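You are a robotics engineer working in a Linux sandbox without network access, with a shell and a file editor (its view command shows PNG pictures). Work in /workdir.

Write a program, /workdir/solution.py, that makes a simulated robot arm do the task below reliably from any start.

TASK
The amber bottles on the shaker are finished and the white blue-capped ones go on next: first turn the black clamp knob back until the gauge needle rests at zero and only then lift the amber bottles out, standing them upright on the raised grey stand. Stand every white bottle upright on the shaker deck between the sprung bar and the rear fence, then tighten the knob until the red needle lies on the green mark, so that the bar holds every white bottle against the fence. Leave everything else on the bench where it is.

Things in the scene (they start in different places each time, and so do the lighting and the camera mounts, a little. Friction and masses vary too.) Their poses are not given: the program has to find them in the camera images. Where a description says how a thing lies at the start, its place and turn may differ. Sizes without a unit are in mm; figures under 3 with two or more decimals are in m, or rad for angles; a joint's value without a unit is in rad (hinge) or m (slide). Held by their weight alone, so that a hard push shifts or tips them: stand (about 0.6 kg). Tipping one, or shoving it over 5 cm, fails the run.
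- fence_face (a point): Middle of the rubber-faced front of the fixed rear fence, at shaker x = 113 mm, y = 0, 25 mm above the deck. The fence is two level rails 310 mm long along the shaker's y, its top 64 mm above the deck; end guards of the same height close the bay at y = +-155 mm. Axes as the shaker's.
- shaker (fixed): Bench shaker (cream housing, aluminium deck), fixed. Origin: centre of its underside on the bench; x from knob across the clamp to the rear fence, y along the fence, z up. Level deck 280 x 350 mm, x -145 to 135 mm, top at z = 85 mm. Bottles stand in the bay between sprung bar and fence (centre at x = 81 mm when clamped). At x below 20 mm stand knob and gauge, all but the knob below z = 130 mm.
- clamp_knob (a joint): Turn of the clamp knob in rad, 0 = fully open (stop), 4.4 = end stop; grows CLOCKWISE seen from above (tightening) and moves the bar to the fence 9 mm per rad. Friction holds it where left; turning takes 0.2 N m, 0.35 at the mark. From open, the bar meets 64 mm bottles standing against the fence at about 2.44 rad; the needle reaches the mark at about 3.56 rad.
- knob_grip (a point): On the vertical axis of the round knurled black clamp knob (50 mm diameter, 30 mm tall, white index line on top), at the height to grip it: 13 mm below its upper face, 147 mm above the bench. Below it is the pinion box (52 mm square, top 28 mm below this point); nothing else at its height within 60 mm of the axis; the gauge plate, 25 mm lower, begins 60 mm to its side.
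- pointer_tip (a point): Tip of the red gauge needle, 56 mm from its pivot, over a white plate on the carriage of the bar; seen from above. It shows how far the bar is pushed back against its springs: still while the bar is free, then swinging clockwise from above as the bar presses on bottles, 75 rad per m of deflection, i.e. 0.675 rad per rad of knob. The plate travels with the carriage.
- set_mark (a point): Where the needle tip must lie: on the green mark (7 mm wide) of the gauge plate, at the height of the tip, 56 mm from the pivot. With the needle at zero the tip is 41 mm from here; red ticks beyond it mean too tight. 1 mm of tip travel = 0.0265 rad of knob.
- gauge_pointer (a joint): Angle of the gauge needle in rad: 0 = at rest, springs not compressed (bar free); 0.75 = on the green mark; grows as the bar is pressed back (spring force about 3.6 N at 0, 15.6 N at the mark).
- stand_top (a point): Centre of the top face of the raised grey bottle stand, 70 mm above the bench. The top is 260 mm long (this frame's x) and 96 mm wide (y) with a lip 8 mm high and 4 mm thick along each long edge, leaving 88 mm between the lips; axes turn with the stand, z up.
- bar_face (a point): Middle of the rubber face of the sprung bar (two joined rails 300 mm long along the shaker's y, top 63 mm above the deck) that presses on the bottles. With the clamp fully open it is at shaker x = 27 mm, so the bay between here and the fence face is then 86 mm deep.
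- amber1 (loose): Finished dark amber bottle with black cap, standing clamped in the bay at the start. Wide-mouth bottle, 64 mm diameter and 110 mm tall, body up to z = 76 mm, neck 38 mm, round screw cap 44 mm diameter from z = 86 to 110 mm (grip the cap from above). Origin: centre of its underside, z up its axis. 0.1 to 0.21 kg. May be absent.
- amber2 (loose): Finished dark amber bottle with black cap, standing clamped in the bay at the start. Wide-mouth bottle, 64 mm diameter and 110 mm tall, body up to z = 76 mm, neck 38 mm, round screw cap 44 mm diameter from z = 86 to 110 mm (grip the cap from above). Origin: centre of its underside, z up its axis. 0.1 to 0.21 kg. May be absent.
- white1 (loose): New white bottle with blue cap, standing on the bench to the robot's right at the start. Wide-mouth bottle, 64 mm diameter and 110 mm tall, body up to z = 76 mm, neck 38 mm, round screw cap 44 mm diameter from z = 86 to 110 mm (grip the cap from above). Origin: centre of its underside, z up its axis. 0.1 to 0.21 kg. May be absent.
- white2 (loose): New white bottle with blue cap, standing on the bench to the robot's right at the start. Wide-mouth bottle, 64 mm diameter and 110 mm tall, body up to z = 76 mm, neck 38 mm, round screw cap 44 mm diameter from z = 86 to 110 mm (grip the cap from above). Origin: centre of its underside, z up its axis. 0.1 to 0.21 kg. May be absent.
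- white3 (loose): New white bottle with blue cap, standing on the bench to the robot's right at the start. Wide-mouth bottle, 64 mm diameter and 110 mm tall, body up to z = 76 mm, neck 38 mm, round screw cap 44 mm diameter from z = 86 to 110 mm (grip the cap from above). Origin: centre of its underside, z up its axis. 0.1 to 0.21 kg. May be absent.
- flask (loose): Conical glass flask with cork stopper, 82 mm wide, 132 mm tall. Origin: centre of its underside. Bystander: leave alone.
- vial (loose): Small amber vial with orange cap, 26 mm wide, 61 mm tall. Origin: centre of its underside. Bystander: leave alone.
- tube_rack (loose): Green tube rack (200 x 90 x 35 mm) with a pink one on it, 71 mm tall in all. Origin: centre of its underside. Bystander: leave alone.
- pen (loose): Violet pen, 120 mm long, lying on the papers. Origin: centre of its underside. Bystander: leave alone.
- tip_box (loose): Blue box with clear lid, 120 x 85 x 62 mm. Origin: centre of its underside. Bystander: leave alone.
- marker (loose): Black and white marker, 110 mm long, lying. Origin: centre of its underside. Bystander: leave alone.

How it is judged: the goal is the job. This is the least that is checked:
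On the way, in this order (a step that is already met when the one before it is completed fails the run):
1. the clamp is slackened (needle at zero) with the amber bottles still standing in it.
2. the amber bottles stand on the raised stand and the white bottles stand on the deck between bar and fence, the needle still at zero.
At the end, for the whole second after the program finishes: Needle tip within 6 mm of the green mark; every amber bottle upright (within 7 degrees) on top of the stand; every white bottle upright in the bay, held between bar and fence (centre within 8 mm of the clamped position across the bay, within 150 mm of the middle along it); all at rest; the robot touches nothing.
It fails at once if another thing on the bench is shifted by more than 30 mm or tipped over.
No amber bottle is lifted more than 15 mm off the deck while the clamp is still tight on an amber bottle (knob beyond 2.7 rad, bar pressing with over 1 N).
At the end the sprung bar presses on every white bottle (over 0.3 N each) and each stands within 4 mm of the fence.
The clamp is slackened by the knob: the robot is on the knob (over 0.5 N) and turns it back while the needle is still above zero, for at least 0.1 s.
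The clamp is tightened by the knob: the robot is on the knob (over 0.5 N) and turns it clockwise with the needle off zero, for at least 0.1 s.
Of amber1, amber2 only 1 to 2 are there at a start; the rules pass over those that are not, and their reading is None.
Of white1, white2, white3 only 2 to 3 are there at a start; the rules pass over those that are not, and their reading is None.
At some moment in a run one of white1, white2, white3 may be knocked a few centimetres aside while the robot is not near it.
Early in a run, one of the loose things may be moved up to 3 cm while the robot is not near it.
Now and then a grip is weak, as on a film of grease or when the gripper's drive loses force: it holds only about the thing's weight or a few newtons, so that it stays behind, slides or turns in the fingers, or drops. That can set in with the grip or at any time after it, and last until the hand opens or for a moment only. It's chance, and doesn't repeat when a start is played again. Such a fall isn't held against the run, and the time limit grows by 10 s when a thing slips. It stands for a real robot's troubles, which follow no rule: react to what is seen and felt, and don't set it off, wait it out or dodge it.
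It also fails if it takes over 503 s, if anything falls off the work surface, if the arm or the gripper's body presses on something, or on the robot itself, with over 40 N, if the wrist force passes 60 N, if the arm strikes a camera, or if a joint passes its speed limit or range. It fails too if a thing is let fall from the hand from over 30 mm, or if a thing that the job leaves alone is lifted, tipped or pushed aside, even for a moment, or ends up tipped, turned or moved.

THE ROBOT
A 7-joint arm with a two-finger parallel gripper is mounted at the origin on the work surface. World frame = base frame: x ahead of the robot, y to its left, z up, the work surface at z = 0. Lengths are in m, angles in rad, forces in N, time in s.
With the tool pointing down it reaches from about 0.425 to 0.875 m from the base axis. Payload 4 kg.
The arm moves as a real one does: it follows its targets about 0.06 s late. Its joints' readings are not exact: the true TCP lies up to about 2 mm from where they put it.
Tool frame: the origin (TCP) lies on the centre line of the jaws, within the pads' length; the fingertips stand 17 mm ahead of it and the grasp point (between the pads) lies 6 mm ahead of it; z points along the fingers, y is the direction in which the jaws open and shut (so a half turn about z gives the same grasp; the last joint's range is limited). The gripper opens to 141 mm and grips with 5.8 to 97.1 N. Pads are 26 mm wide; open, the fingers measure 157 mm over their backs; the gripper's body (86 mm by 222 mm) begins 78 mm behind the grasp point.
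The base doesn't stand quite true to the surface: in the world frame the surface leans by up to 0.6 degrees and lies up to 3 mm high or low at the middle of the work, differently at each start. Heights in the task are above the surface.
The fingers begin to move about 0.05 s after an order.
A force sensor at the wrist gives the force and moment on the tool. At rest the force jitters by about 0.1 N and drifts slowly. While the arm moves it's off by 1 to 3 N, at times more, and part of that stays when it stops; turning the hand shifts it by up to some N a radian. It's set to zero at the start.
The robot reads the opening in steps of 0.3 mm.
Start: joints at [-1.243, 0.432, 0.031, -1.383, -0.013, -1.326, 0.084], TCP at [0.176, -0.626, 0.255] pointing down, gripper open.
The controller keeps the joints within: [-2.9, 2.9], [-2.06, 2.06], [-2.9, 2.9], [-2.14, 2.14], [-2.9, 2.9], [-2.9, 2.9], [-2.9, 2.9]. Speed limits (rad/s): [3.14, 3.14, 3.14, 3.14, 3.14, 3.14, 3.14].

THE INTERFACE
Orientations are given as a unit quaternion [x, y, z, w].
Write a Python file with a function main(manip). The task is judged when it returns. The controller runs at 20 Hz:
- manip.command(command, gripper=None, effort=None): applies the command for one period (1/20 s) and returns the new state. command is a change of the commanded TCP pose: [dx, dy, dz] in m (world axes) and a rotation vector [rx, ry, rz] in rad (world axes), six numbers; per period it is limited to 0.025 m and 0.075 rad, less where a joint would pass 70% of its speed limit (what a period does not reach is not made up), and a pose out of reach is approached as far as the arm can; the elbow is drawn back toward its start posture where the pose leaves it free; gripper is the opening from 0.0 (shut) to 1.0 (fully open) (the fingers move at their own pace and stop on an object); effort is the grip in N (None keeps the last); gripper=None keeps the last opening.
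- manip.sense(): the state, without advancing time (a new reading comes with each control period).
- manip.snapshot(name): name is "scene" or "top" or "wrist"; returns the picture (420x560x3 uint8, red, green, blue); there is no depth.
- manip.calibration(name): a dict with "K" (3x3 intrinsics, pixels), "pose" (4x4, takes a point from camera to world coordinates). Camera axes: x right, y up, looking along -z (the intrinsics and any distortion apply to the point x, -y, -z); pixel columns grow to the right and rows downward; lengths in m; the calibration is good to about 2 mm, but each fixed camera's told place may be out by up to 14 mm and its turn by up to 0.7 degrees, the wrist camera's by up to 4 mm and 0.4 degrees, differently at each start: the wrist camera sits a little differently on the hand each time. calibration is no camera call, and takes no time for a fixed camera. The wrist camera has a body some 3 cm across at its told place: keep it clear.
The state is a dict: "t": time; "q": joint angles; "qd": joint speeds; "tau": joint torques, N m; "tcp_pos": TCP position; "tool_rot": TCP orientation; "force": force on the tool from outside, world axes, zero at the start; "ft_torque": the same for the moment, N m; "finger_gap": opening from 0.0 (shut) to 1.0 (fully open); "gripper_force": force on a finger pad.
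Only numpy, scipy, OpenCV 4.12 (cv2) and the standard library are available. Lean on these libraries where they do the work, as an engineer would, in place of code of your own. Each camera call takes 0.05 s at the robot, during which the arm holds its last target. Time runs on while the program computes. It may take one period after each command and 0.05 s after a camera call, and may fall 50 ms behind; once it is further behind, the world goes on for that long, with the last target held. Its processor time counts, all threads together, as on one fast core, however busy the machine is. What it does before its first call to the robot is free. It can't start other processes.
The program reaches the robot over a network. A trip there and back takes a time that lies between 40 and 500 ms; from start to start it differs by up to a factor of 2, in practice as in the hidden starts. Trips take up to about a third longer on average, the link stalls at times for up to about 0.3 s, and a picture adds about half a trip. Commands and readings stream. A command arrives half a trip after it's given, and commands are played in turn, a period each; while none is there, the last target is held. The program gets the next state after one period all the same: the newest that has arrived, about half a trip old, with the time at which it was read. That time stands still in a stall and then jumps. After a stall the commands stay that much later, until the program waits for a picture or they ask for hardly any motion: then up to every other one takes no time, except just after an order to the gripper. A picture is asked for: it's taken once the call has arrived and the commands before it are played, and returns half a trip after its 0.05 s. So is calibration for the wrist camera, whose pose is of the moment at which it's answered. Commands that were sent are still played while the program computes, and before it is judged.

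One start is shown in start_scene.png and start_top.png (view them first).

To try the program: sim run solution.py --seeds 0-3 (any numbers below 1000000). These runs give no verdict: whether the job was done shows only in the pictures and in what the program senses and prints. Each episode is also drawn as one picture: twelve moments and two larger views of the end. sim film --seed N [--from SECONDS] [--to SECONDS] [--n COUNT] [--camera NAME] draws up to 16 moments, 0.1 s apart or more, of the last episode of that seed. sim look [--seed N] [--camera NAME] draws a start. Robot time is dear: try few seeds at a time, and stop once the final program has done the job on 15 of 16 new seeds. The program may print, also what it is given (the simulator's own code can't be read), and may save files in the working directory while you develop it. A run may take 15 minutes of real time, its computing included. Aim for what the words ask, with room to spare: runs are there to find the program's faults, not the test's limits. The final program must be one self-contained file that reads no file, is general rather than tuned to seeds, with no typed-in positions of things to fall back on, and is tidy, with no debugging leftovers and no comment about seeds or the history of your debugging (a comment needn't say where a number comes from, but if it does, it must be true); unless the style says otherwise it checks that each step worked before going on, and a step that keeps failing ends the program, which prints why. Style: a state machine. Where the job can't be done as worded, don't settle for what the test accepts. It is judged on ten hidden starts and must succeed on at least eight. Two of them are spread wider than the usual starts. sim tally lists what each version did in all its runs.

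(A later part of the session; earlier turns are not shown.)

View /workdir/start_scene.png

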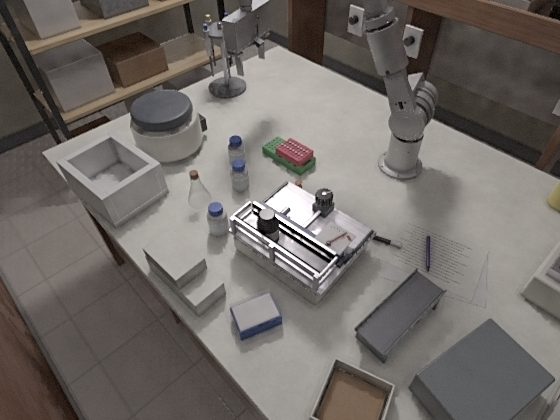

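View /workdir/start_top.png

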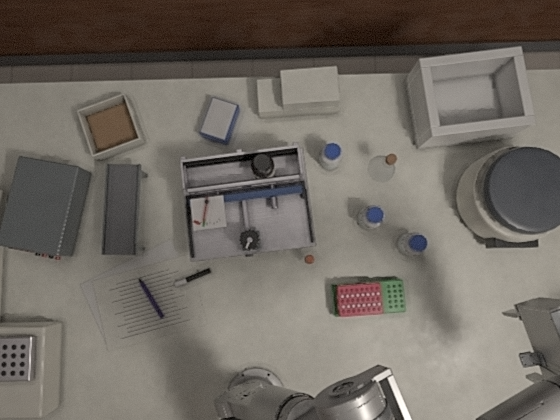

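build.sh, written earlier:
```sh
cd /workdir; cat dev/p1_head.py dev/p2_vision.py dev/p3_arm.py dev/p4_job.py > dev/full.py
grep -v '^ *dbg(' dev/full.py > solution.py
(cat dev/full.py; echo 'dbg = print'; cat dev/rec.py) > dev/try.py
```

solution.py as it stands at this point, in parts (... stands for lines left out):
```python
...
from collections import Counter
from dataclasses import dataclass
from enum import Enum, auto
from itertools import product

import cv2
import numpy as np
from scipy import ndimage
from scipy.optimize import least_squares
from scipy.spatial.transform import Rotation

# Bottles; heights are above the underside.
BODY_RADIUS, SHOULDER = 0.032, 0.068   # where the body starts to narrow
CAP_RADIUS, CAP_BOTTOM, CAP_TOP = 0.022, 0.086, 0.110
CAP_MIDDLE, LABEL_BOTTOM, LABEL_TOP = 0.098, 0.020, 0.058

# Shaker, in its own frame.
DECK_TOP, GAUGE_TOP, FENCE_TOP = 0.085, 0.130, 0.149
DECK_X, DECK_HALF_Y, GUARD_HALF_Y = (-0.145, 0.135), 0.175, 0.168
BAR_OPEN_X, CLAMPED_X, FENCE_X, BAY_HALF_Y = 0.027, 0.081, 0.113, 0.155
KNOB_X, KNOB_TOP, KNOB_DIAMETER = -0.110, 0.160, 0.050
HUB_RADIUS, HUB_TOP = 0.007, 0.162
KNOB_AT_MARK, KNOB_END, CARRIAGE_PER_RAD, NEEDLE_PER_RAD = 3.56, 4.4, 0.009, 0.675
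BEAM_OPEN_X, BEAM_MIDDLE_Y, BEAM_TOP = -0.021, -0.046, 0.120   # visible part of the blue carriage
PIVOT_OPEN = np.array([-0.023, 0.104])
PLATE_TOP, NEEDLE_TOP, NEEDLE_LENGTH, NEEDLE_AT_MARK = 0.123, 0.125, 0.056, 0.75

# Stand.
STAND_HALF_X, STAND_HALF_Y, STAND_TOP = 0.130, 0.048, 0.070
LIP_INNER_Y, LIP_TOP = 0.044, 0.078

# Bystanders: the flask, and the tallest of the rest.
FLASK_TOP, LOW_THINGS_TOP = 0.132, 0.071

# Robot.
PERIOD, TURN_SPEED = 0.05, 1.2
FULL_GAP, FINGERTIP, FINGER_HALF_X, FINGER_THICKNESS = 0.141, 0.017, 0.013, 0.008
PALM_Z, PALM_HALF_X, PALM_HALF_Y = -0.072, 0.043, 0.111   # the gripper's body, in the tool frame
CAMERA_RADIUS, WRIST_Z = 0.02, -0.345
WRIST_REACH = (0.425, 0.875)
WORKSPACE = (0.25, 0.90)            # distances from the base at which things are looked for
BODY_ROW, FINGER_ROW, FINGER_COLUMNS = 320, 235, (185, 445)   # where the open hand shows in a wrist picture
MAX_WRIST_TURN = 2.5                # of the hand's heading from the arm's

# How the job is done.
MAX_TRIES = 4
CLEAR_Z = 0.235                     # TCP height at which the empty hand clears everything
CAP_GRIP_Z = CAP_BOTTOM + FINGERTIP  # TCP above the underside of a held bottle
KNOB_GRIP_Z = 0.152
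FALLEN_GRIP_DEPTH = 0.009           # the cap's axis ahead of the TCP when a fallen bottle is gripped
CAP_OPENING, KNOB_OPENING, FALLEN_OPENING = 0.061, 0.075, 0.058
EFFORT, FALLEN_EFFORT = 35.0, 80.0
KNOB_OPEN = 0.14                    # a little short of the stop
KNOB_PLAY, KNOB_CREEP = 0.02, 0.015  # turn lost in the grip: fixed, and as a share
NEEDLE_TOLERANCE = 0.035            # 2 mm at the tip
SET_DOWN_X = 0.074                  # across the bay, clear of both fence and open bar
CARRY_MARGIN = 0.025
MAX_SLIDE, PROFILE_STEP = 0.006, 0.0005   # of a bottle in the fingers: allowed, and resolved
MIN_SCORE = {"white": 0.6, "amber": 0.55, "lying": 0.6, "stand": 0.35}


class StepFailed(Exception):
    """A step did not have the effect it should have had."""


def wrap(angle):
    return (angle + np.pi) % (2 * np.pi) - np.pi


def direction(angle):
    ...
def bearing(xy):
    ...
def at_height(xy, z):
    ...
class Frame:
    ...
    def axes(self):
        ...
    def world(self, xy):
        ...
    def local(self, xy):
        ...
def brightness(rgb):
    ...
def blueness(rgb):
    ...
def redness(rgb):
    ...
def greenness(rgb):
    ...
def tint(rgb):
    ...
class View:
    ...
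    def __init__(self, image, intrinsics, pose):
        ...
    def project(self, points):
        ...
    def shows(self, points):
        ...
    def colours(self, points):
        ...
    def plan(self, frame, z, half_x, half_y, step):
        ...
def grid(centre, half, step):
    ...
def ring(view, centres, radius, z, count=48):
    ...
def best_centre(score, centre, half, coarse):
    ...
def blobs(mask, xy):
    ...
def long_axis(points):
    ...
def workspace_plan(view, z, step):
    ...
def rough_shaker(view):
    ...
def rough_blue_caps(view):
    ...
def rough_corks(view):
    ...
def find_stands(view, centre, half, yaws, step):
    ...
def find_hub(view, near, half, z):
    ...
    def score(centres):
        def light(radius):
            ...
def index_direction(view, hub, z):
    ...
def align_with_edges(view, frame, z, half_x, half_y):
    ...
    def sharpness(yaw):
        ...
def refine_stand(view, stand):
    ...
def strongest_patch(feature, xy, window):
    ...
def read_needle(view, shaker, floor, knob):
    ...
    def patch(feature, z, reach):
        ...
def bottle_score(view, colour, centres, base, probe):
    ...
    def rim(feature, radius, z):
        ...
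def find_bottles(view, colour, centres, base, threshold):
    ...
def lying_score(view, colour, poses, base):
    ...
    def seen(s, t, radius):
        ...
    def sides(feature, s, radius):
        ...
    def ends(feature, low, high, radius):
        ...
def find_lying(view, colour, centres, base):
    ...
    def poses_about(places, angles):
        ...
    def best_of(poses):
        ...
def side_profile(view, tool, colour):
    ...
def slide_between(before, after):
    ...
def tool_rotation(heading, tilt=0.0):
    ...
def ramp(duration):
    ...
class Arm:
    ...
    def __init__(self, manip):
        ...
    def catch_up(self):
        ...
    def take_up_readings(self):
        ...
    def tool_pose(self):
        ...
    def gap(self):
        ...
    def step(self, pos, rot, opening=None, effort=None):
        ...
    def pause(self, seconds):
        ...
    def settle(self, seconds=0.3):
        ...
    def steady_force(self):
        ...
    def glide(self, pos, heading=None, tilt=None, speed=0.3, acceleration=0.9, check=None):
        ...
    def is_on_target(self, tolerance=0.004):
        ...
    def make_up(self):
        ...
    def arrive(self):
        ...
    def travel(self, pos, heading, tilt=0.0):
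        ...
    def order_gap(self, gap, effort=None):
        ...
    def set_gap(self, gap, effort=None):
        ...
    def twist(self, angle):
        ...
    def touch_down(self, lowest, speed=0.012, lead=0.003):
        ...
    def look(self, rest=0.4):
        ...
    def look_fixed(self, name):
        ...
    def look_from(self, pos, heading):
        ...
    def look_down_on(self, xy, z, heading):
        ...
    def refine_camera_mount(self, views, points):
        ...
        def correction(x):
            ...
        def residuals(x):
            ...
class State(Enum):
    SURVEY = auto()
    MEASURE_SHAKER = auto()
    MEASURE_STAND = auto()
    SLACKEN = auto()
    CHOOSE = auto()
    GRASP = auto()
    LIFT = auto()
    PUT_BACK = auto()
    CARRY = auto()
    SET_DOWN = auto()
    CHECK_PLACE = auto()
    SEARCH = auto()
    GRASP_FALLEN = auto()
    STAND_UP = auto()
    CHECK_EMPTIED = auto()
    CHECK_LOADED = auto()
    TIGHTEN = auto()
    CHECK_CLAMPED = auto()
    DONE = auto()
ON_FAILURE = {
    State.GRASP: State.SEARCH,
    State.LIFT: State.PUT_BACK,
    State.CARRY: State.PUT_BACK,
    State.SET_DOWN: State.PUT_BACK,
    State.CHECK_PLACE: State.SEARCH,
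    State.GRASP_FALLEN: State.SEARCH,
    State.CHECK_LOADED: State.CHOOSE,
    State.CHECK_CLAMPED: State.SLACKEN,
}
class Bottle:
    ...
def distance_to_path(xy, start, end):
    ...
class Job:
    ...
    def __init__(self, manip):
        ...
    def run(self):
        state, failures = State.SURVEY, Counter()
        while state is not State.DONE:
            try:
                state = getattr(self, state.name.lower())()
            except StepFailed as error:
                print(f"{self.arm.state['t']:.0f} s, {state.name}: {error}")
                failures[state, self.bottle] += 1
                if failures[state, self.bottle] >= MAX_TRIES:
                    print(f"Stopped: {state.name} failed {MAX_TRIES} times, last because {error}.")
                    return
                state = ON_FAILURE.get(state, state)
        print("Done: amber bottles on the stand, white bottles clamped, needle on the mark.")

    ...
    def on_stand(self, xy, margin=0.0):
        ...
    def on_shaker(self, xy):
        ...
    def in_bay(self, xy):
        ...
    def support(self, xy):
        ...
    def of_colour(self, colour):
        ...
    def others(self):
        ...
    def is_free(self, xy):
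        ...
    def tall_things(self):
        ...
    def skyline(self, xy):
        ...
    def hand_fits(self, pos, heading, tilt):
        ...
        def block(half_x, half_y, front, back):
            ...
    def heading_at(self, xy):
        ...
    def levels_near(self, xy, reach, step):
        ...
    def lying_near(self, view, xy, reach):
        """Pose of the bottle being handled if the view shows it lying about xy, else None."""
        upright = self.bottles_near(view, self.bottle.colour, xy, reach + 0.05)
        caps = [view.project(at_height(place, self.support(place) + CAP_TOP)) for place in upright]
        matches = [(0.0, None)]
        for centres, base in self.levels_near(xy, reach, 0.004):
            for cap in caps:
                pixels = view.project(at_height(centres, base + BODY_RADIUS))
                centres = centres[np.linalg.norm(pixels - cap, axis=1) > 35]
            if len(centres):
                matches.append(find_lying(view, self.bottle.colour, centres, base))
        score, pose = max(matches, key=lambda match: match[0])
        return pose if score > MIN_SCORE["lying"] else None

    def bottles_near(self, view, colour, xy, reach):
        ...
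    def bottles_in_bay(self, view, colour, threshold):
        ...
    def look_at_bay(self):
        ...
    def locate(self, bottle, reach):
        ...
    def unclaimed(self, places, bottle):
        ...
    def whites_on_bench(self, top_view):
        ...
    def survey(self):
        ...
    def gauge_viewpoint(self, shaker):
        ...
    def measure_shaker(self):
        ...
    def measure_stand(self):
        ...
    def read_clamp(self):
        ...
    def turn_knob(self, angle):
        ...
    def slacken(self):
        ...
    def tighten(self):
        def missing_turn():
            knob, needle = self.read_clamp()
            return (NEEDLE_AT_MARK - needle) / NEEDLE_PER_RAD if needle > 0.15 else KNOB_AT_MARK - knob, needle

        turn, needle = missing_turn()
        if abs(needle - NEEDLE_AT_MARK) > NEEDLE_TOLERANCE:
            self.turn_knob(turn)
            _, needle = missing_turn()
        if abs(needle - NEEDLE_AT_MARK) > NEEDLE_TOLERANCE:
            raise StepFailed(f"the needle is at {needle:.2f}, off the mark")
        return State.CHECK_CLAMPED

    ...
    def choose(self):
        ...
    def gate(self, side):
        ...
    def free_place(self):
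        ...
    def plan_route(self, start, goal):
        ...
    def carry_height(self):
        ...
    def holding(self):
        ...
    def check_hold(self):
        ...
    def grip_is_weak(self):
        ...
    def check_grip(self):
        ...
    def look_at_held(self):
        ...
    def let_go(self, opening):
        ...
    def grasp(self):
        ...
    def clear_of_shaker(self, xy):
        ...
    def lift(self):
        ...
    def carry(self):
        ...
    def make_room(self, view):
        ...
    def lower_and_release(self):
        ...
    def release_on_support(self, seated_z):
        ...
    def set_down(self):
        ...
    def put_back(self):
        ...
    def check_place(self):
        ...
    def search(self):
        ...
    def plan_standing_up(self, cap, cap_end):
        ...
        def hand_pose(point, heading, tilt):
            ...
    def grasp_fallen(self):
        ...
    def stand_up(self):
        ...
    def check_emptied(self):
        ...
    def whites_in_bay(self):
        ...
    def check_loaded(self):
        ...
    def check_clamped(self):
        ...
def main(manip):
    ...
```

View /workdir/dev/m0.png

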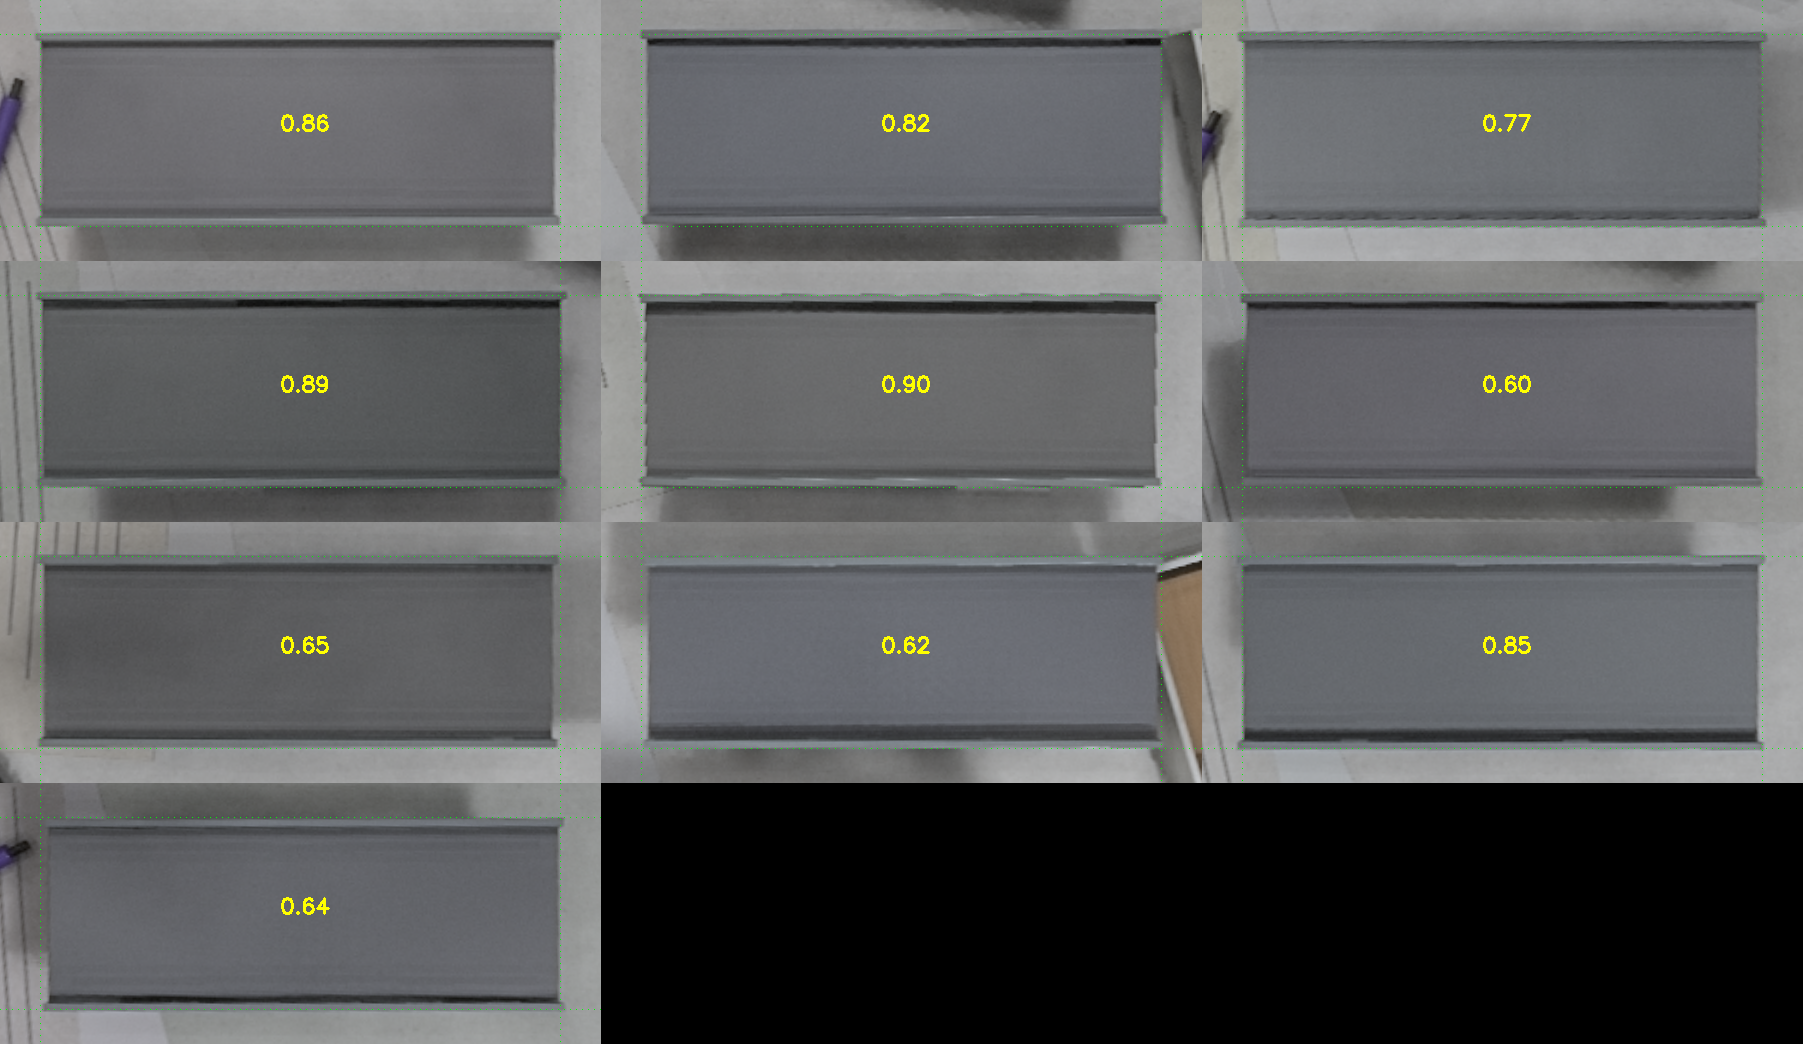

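```bash
cd /workdir; python3 - <<'E'
def rep(s,a,b):
    assert s.count(a)==1,(s.count(a),a); return s.replace(a,b)
h=open('dev/p1_head.py').read()
i0=h.index("# Bottles;");i1=h.index("class StepFailed")
h=h[:i0]+'''# Bottles; heights are above the underside.
BODY_RADIUS, CAP_RADIUS = 0.032, 0.022
LABEL_BOTTOM, LABEL_TOP, SHOULDER = 0.020, 0.058, 0.068
CAP_BOTTOM, CAP_MIDDLE, CAP_TOP = 0.086, 0.098, 0.110

# Shaker, in its own frame; "open" places are those with the knob at zero.
DECK_X, DECK_HALF_Y, GUARD_HALF_Y = (-0.145, 0.135), 0.175, 0.168
DECK_TOP, GAUGE_TOP, FENCE_TOP = 0.085, 0.130, 0.149
BAR_OPEN_X, CLAMPED_X, FENCE_X, BAY_HALF_Y = 0.027, 0.081, 0.113, 0.155
KNOB_X, KNOB_TOP, KNOB_DIAMETER = -0.110, 0.160, 0.050
HUB_RADIUS, HUB_TOP = 0.007, 0.162
KNOB_AT_MARK, KNOB_END = 3.56, 4.4
CARRIAGE_PER_RAD, NEEDLE_PER_RAD = 0.009, 0.675
BEAM_OPEN_X, BEAM_MIDDLE_Y, BEAM_TOP = -0.021, -0.046, 0.120    # visible part of the blue carriage
PIVOT_OPEN = np.array([-0.023, 0.104])
PLATE_TOP, NEEDLE_TOP, NEEDLE_LENGTH, NEEDLE_AT_MARK = 0.123, 0.125, 0.056, 0.75

# Stand.
STAND_HALF_X, STAND_HALF_Y, STAND_TOP = 0.130, 0.048, 0.070
LIP_INNER_Y, LIP_TOP = 0.044, 0.078

# Loose bystanders: the flask, and the tallest of the rest.
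FLASK_TOP, LOW_THINGS_TOP = 0.132, 0.071

# Robot; sizes of the hand are in the tool frame.
PERIOD, TURN_SPEED = 0.05, 1.2
FULL_GAP, FINGERTIP, FINGER_HALF_X, FINGER_THICKNESS = 0.141, 0.017, 0.013, 0.008
PALM_Z, PALM_HALF_X, PALM_HALF_Y = -0.072, 0.043, 0.111
CAMERA_RADIUS, WRIST_Z = 0.02, -0.345
BODY_ROW, FINGER_ROW, FINGER_COLUMNS = 320, 235, (185, 445)     # the open hand in a wrist picture
WRIST_REACH = (0.425, 0.875)
WORKSPACE = (0.25, 0.90)                # distances from the base at which things are looked for
MAX_WRIST_TURN = 2.5                    # of the hand's heading from the arm's

# How the job is done.
MAX_TRIES = 4
CLEAR_Z = 0.235                         # TCP height at which the empty hand clears everything
CAP_GRIP_Z = CAP_BOTTOM + FINGERTIP     # TCP above the underside of a held bottle
KNOB_GRIP_Z = 0.152
FALLEN_GRIP_DEPTH = 0.009               # the cap's axis ahead of the TCP when a fallen bottle is gripped
CAP_OPENING, KNOB_OPENING, FALLEN_OPENING = 0.061, 0.075, 0.058
EFFORT, FALLEN_EFFORT = 35.0, 80.0
KNOB_OPEN = 0.14                        # a little short of the stop
KNOB_PLAY, KNOB_CREEP = 0.02, 0.015     # turn lost in the grip: fixed, and as a share
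NEEDLE_TOLERANCE = 0.035                # 2 mm at the tip
SET_DOWN_X = 0.074                      # across the bay, clear of both fence and open bar
CARRY_MARGIN = 0.025
MAX_SLIDE = 0.006                       # of a bottle in the fingers
PROFILE_STEP = 0.0005
MIN_SCORE = {"white": 0.6, "amber": 0.55, "lying": 0.6, "stand": 0.35}


'''+h[i1:]
open('dev/p1_head.py','w').write(h)
j=open('dev/p4_job.py').read()
j=rep(j,'''off the mark")
''','''off the mark")
        print(f"The needle is {1000 * NEEDLE_LENGTH * abs(needle - NEEDLE_AT_MARK):.1f} mm from the mark.")
''')
j=rep(j,'''        print("Done: amber bottles on the stand, white bottles clamped, needle on the mark.")
''','''        print(f"Done: {len(self.of_colour('amber'))} amber on the stand, {len(self.of_colour('white'))} white clamped.")
''')
j=rep(j,'''        score, pose = max(matches''','''        score, pose = max(matches''')
open('dev/p4_job.py','w').write(j)
E
sh dev/build.sh; awk 'length>120{print FNR": "$0}' solution.py; grep -n "dbg\|seed" solution.py; python3 - <<'E'
import re,ast
s=open('/workdir/solution.py').read();t=ast.parse(s)
names={n.id for n in ast.walk(t) if isinstance(n,ast.Name) and isinstance(n.ctx,ast.Store)}|{n.name for n in ast.walk(t) if isinstance(n,ast.FunctionDef)}
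print([n for n in names if len(re.findall(r'\b'+n+r'\b',s))<2], s.count('\n'))
E
sed -n '/^def find_bottles/,/^    def choose/p' solution.py | tail -n +95 | sed -n '175,520p'
```

```bash
cd /workdir; sim run solution.py --seeds 1001-1004
```

```text
['choose', 'check_place', 'check_emptied', 'measure_shaker', 'check_clamped', 'stand_up', 'carry', 'grasp', 'measure_stand', 'survey', 'grasp_fallen', 'main', 'slacken', 'put_back', 'tighten', 'lift', 'set_down', 'check_loaded'] 1290
        pixels = [view.project(point) for view, point in zip(views, points)]
        poses = [view.pose for view in views]

        def correction(x):
            change = np.eye(4)
            change[:3, :3] = Rotation.from_rotvec(x[6:]).as_matrix()
            change[:3, 3] = x[3:6]
            return change

        def residuals(x):
            for view, pose in zip(views, poses):
                view.pose = pose @ correction(x)
            errors = [view.project(x[:3]) - pixel for view, pixel in zip(views, pixels)]
            return np.concatenate([np.ravel(errors) / 0.6, x[3:6] / 0.002, x[6:] / 0.003])

        fit = least_squares(residuals, np.concatenate([np.mean(points, 0), np.zeros(6)]), x_scale=0.001)
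        if np.abs(residuals(fit.x)).max() > 5:
            raise StepFailed("the sightings of the knob disagree")
        self.camera_mount = self.camera_mount @ correction(fit.x)
        return fit.x[:3]


# ---------------------------------------------------------------- the job

class State(Enum):
    SURVEY = auto()
    MEASURE_SHAKER = auto()
    MEASURE_STAND = auto()
    SLACKEN = auto()
    CHOOSE = auto()
    GRASP = auto()
    LIFT = auto()
    PUT_BACK = auto()
    CARRY = auto()
    SET_DOWN = auto()
    CHECK_PLACE = auto()
    SEARCH = auto()
    GRASP_FALLEN = auto()
    STAND_UP = auto()
    CHECK_EMPTIED = auto()
    CHECK_LOADED = auto()
    TIGHTEN = auto()
    CHECK_CLAMPED = auto()
    DONE = auto()


# Where a state leads when its step fails; those not listed are tried again.
ON_FAILURE = {
    State.GRASP: State.SEARCH,
    State.LIFT: State.PUT_BACK,
    State.CARRY: State.PUT_BACK,
    State.SET_DOWN: State.PUT_BACK,
    State.CHECK_PLACE: State.SEARCH,
    State.GRASP_FALLEN: State.SEARCH,
    State.CHECK_LOADED: State.CHOOSE,
    State.CHECK_CLAMPED: State.SLACKEN,
}


@dataclass(eq=False)
class Bottle:
    colour: str
    xy: np.ndarray          # where it was last seen
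    placed: bool = False
    fallen: bool = False


def distance_to_path(xy, start, end):
    along = end - start
    share = np.clip((xy - start) @ along / max(along @ along, 1e-9), 0, 1)
    return np.linalg.norm(start + share * along - xy)


class Job:
    """One method per state; each returns the next state or raises StepFailed."""

    def __init__(self, manip):
        self.arm = Arm(manip)
        self.shaker = self.stand = None
        self.floor = 0.0                # height of the bench at the shaker
        self.top_offset = np.zeros(2)   # corrects places seen by the top camera
        self.stand_guesses, self.corks, self.bottles = [], [], []
        self.emptied = False
        self.bottle = None              # the one being handled
        self.goal = None
        self.route = []
        self.seated = None              # its side profile when it was gripped
        self.slide = 0.0
        self.upright_pose = None        # where the hand stands a fallen bottle up

    def run(self):
        state, failures = State.SURVEY, Counter()
        while state is not State.DONE:
            try:
                state = getattr(self, state.name.lower())()
            except StepFailed as error:
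                print(f"{self.arm.state['t']:.0f} s, {state.name}: {error}")
                failures[state, self.bottle] += 1
                if failures[state, self.bottle] >= MAX_TRIES:
                    print(f"Stopped: {state.name} failed {MAX_TRIES} times, last because {error}.")
                    return
                state = ON_FAILURE.get(state, state)
        print(f"Done: {len(self.of_colour('amber'))} amber on the stand, {len(self.of_colour('white'))} white clamped.")

    # -- what is where

    def on_stand(self, xy, margin=0.0):
        return (np.abs(self.stand.local(xy)) < np.array([STAND_HALF_X, STAND_HALF_Y]) - margin).all(-1)

    def on_shaker(self, xy):
        x, y = np.moveaxis(self.shaker.local(xy), -1, 0)
        return (x > DECK_X[0]) & (x < DECK_X[1]) & (np.abs(y) < DECK_HALF_Y)

    def in_bay(self, xy):
        x, y = np.moveaxis(self.shaker.local(xy), -1, 0)
        return (x > BAR_OPEN_X + 0.015) & (x < FENCE_X - 0.015) & (np.abs(y) < BAY_HALF_Y)

    def support(self, xy):
        """Height of what a bottle at xy stands on."""
        return self.floor + DECK_TOP * self.on_shaker(xy) + STAND_TOP * self.on_stand(xy)

    def of_colour(self, colour):
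        return [bottle for bottle in self.bottles if bottle.colour == colour]

    def others(self):
        return [bottle for bottle in self.bottles if bottle is not self.bottle]

    def is_free(self, xy):
        return all(np.linalg.norm(xy - other.xy) > 2 * BODY_RADIUS + 0.010 for other in self.others())

    def tall_things(self):
        """Place, radius and top of what stands higher than the things around it."""
        things = [(other.xy, CAP_RADIUS, self.support(other.xy) + CAP_TOP) for other in self.others()]
        things += [(xy, 0.04, self.floor + FLASK_TOP) for xy in self.corks]
        return things + [(self.shaker.world([KNOB_X, 0.0]), KNOB_DIAMETER / 2, self.floor + HUB_TOP)]

    def skyline(self, xy):
        """Height of the known things at each of the places."""
        x, y = self.shaker.local(xy).T
        fittings = self.on_shaker(xy) & (np.abs(y) < GUARD_HALF_Y)
        tops = self.floor + np.select([fittings & (x > 0), fittings, self.on_shaker(xy), self.on_stand(xy, -0.004)],
                                      [FENCE_TOP, GAUGE_TOP, DECK_TOP, LIP_TOP])
        for centre, radius, top in self.tall_things():
            tops = np.where(np.linalg.norm(xy - centre, axis=1) < radius + 0.012, np.maximum(tops, top), tops)
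        return tops

    def hand_fits(self, pos, heading, tilt):
        """Whether the arm reaches a pose with fingers, gripper body and camera clear of all that is known."""
        rot = tool_rotation(heading, tilt)
        wrist = np.linalg.norm((pos + rot.apply([0, 0, WRIST_Z]))[:2])
        if not WRIST_REACH[0] < wrist < WRIST_REACH[1] or abs(heading - bearing(pos)) > MAX_WRIST_TURN:
            return False

        def block(half_x, half_y, front, back):
            return np.mgrid[-half_x:half_x:7j, -half_y:half_y:17j, front:back:9j].reshape(3, -1).T

        camera = self.arm.camera_mount[:3, 3] + CAMERA_RADIUS * np.vstack([np.eye(3), -np.eye(3)])
        body = pos + rot.apply(np.vstack([block(PALM_HALF_X, PALM_HALF_Y, PALM_Z, PALM_Z - 0.1), camera]))
        fingers = pos + rot.apply(block(FINGER_HALF_X, FALLEN_OPENING / 2 + FINGER_THICKNESS, FINGERTIP, PALM_Z))
        if self.in_bay(pos[:2]):
            fingers = fingers[fingers[:, 2] > self.floor + FENCE_TOP + 0.005]
        points = np.vstack([body, fingers])
        return (body[:, 2].min() > self.floor + LOW_THINGS_TOP + 0.004
                and (points[:, 2] > self.skyline(points[:, :2]) + 0.004).all())

    def heading_at(self, xy):
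        """Jaws across the bay: the hand's long side then lies along the shaker's, clear of it."""
        return bearing(xy) + np.clip(self.shaker.yaw + np.pi / 2 - bearing(xy), -MAX_WRIST_TURN, MAX_WRIST_TURN)

    def levels_near(self, xy, reach, step):
        """Places about xy where a bottle can rest, as (places, height of their support) pairs."""
        centres = grid(xy, reach, step)
        centres = centres[self.in_bay(centres) | ~self.on_shaker(centres)]
        bases = self.support(centres)
        return [(centres[bases == base], base) for base in np.unique(bases)]

    def lying_near(self, view, xy, reach):
        """Pose of the bottle being handled if the view shows it lying about xy, else None."""
        upright = self.bottles_near(view, self.bottle.colour, xy, reach + 0.05)
        caps = [view.project(at_height(place, self.support(place) + CAP_TOP)) for place in upright]
        matches = [(0.0, None)]
        for centres, base in self.levels_near(xy, reach, 0.004):
            for cap in caps:
                pixels = view.project(at_height(centres, base + BODY_RADIUS))
                centres = centres[np.linalg.norm(pixels - cap, axis=1) > 35]
            if len(centres):
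                matches.append(find_lying(view, self.bottle.colour, centres, base))
        score, pose = max(matches, key=lambda match: match[0])
        return pose if score > MIN_SCORE["lying"] else None

    def bottles_near(self, view, colour, xy, reach):
        """Places of the upright bottles of a colour that the view shows about xy, nearest first."""
        found = [sighting for level in self.levels_near(xy, reach, 0.003)
                 for sighting in find_bottles(view, colour, *level, MIN_SCORE[colour])]
        return sorted((place for place, _ in found), key=lambda place: np.linalg.norm(place - xy))

    def bottles_in_bay(self, view, colour, threshold):
        x, y = np.meshgrid(np.arange(0.058, 0.085, 0.003), np.arange(-0.126, 0.127, 0.003))
        centres = self.shaker.world(np.stack([x.ravel(), y.ravel()], -1))
        found = find_bottles(view, colour, centres, self.floor + DECK_TOP, threshold)
        return found

    def look_at_bay(self):
        return self.arm.look_down_on(self.shaker.world([SET_DOWN_X, 0.0]), 0.34, self.shaker.yaw)

    def locate(self, bottle, reach):
        """Look straight down on a bottle and note where it is; False if it does not stand there."""
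        for _ in range(3):
            z = max(self.support(bottle.xy) + CAP_TOP + 0.075, CLEAR_Z)
            view = self.arm.look_down_on(bottle.xy, z, self.heading_at(bottle.xy))
            places = self.unclaimed(self.bottles_near(view, bottle.colour, bottle.xy, reach), bottle)
            if not places:
                return False
            moved, bottle.xy = np.linalg.norm(places[0] - bottle.xy), places[0]
            if moved < 0.025:
                return True
        return False

    def unclaimed(self, places, bottle):
        """Those of the places that are not accounted for by another bottle."""
        others = [other.xy for other in self.of_colour(bottle.colour) if other is not bottle]
        return [xy for xy in places if all(np.linalg.norm(xy - other) > BODY_RADIUS for other in others)]

    def whites_on_bench(self, top_view):
        caps = [xy + self.top_offset for xy in rough_blue_caps(top_view)]
        return [Bottle("white", xy) for xy in caps if not self.on_shaker(xy)]

    # -- finding the layout

    def survey(self):
        view = self.arm.look_fixed("top")
        self.shaker = rough_shaker(view)
        middle = np.array([WORKSPACE[1] / 2, 0.0])
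        stands = find_stands(view, middle, 0.62, np.radians(np.arange(-45, 46, 3)), 0.003)
        self.stand_guesses = [frame for _, frame in stands if not self.on_shaker(frame.origin)
                              and WRIST_REACH[0] < np.linalg.norm(frame.origin) < WRIST_REACH[1]][:3]
        self.corks = rough_corks(view)
        self.bottles = self.whites_on_bench(view)
        if not self.stand_guesses or not self.bottles:
            raise StepFailed("the stand or the white bottles are not to be seen")
        return State.MEASURE_SHAKER

    def gauge_viewpoint(self, shaker):
        return at_height(shaker.world([KNOB_X, 0.06]), 0.26), shaker.yaw

    def measure_shaker(self):
        """Sight the knob from several sides: this places it and calibrates the wrist camera."""
        arm = self.arm
        arm.travel(at_height(self.shaker.world([-0.03, 0.0]), 0.37), self.shaker.yaw)
        arm.make_up()
        views = [arm.look()]
        hub, score = find_hub(views[0], self.shaker.world([KNOB_X, 0.0]), 0.05, HUB_TOP)
        if score < 0.3:
            raise StepFailed("the knob is not to be seen")
        shaker = Frame(hub - KNOB_X * direction(self.shaker.yaw), self.shaker.yaw)
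        above = at_height(hub, CLEAR_Z)
        for pos, heading in ((above, bearing(hub) + 1.5), self.gauge_viewpoint(shaker), (above, bearing(hub) - 1.5)):
            views.append(arm.look_from(pos, heading))
        sightings = [at_height(find_hub(view, hub, 0.015, HUB_TOP)[0], HUB_TOP) for view in views]
        hub = arm.refine_camera_mount(views, sightings)
        self.floor = hub[2] - HUB_TOP
        rails = Frame(shaker.world([0.055, 0.0]), shaker.yaw)
        yaw = align_with_edges(views[0], rails, self.floor + FENCE_TOP, 0.075, 0.14)
        shaker = Frame(hub[:2] - KNOB_X * direction(yaw), yaw)

        self.top_offset, self.shaker = shaker.origin - self.shaker.origin, shaker
        self.corks = [xy + self.top_offset for xy in self.corks]
        for bottle in self.bottles:
            bottle.xy = bottle.xy + self.top_offset
        return State.SLACKEN

    def measure_stand(self):
        """Look at the top camera's guesses in turn until one is plainly the stand, else take the best."""
        matches = []
        for guess in self.stand_guesses:
            xy = guess.origin + self.top_offset
            view = self.arm.look_down_on(xy, 0.33, min(guess.yaw + np.pi / 2, bearing(xy) + MAX_WRIST_TURN))
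            found = find_stands(view, xy, 0.06, guess.yaw + np.radians(np.arange(-15, 16)), 0.002)
            matches += [(score, refine_stand(view, stand)) for score, stand in found[:1]]
            score, stand = max(matches, key=lambda match: match[0], default=(0.0, None))
            if score > 1.5 * MIN_SCORE["stand"]:
                break
        if score < MIN_SCORE["stand"]:
            raise StepFailed("the stand is not to be seen")
        self.stand = stand
        return State.CHECK_EMPTIED

    # -- the clamp

    def read_clamp(self):
        """Knob angle, from its index line, and needle angle."""
        view = self.arm.look_from(*self.gauge_viewpoint(self.shaker))
        hub, _ = find_hub(view, self.shaker.world([KNOB_X, 0.0]), 0.006, self.floor + HUB_TOP)
        line, contrast = index_direction(view, hub, self.floor + KNOB_TOP)
        if contrast < 0.15:
            raise StepFailed("the knob's index line is not to be seen")
        knob = wrap(self.shaker.yaw - line - KNOB_END / 2) + KNOB_END / 2
        needle = read_needle(view, self.shaker, self.floor, knob)
        return knob, needle

    def turn_knob(self, angle):
        """One stroke, clockwise if positive, centred in the wrist's range."""
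        arm, hub = self.arm, self.shaker.world([KNOB_X, 0.0])
        angle += np.sign(angle) * KNOB_PLAY + angle * KNOB_CREEP
        arm.order_gap(KNOB_OPENING)
        arm.travel(at_height(hub, self.floor + KNOB_TOP + 0.04), bearing(hub) + angle / 2)
        arm.arrive()
        try:
            arm.glide(at_height(hub, self.floor + KNOB_GRIP_Z))
            arm.pause(0.8)
            arm.set_gap(0.0, EFFORT)
            if abs(arm.gap - KNOB_DIAMETER) > 0.006:
                raise StepFailed("the fingers missed the knob")
            arm.twist(-angle)
        finally:
            self.let_go(KNOB_OPENING)

    def slacken(self):
        """Open the clamp all the way, which leaves the most room for the white bottles."""
        knob, needle = self.read_clamp()
        if knob > KNOB_OPEN + 0.15:
            self.turn_knob(KNOB_OPEN - knob)
            knob, needle = self.read_clamp()
        if knob > KNOB_OPEN + 0.15 or abs(needle) > 0.1:
            raise StepFailed(f"the clamp is not open (knob {knob:.2f}, needle {needle:.2f})")
        return State.MEASURE_STAND if self.stand is None else State.CHECK_LOADED

    def tighten(self):
        def missing_turn():
            knob, needle = self.read_clamp()
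            return (NEEDLE_AT_MARK - needle) / NEEDLE_PER_RAD if needle > 0.15 else KNOB_AT_MARK - knob, needle

        turn, needle = missing_turn()
        if abs(needle - NEEDLE_AT_MARK) > NEEDLE_TOLERANCE:
            self.turn_knob(turn)
            _, needle = missing_turn()
        if abs(needle - NEEDLE_AT_MARK) > NEEDLE_TOLERANCE:
            raise StepFailed(f"the needle is at {needle:.2f}, off the mark")
        print(f"The needle is {1000 * NEEDLE_LENGTH * abs(needle - NEEDLE_AT_MARK):.1f} mm from the mark.")
        return State.CHECK_CLAMPED

    # -- moving a bottle

    def choose(self):
```

```text
seed 1001: ran (153.95 s, 1.43 s of it while the program computed)
  peaks (forces smoothed over 0.04 s; joint_speed as a share of its limit): {'wrist_N': 11.56, 'joint_speed': 0.53}
  printed:
    The needle is 0.4 mm from the mark.
    Done: 1 amber on the stand, 2 white clamped.
seed 1002: ran (185.66 s, 1.58 s of it while the program computed)
  peaks (forces smoothed over 0.04 s; joint_speed as a share of its limit): {'wrist_N': 14.96, 'joint_speed': 0.46}
  printed:
    The needle is 0.5 mm from the mark.
    Done: 2 amber on the stand, 2 white clamped.
seed 1003: ran (188.05 s, 1.62 s of it while the program computed)
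  peaks (forces smoothed over 0.04 s; joint_speed as a share of its limit): {'wrist_N': 14.12, 'joint_speed': 0.47}
  printed:
    The needle is 0.2 mm from the mark.
    Done: 2 amber on the stand, 2 white clamped.
seed 1004: ran (212.77 s, 1.55 s of it while the program computed)
  peaks (forces smoothed over 0.04 s; joint_speed as a share of its limit): {'wrist_N': 12.93, 'joint_speed': 0.46}
  printed:
    The needle is 0.9 mm from the mark.
    Done: 2 amber on the stand, 3 white clamped.
seed 1001 drawn, picture: /workdir/pics/film_20_1001.png
seed 1002 drawn, picture: /workdir/pics/film_20_1002.png
seed 1003 drawn, picture: /workdir/pics/film_20_1003.png
seed 1004 drawn, picture: /workdir/pics/film_20_1004.png
4 run
```

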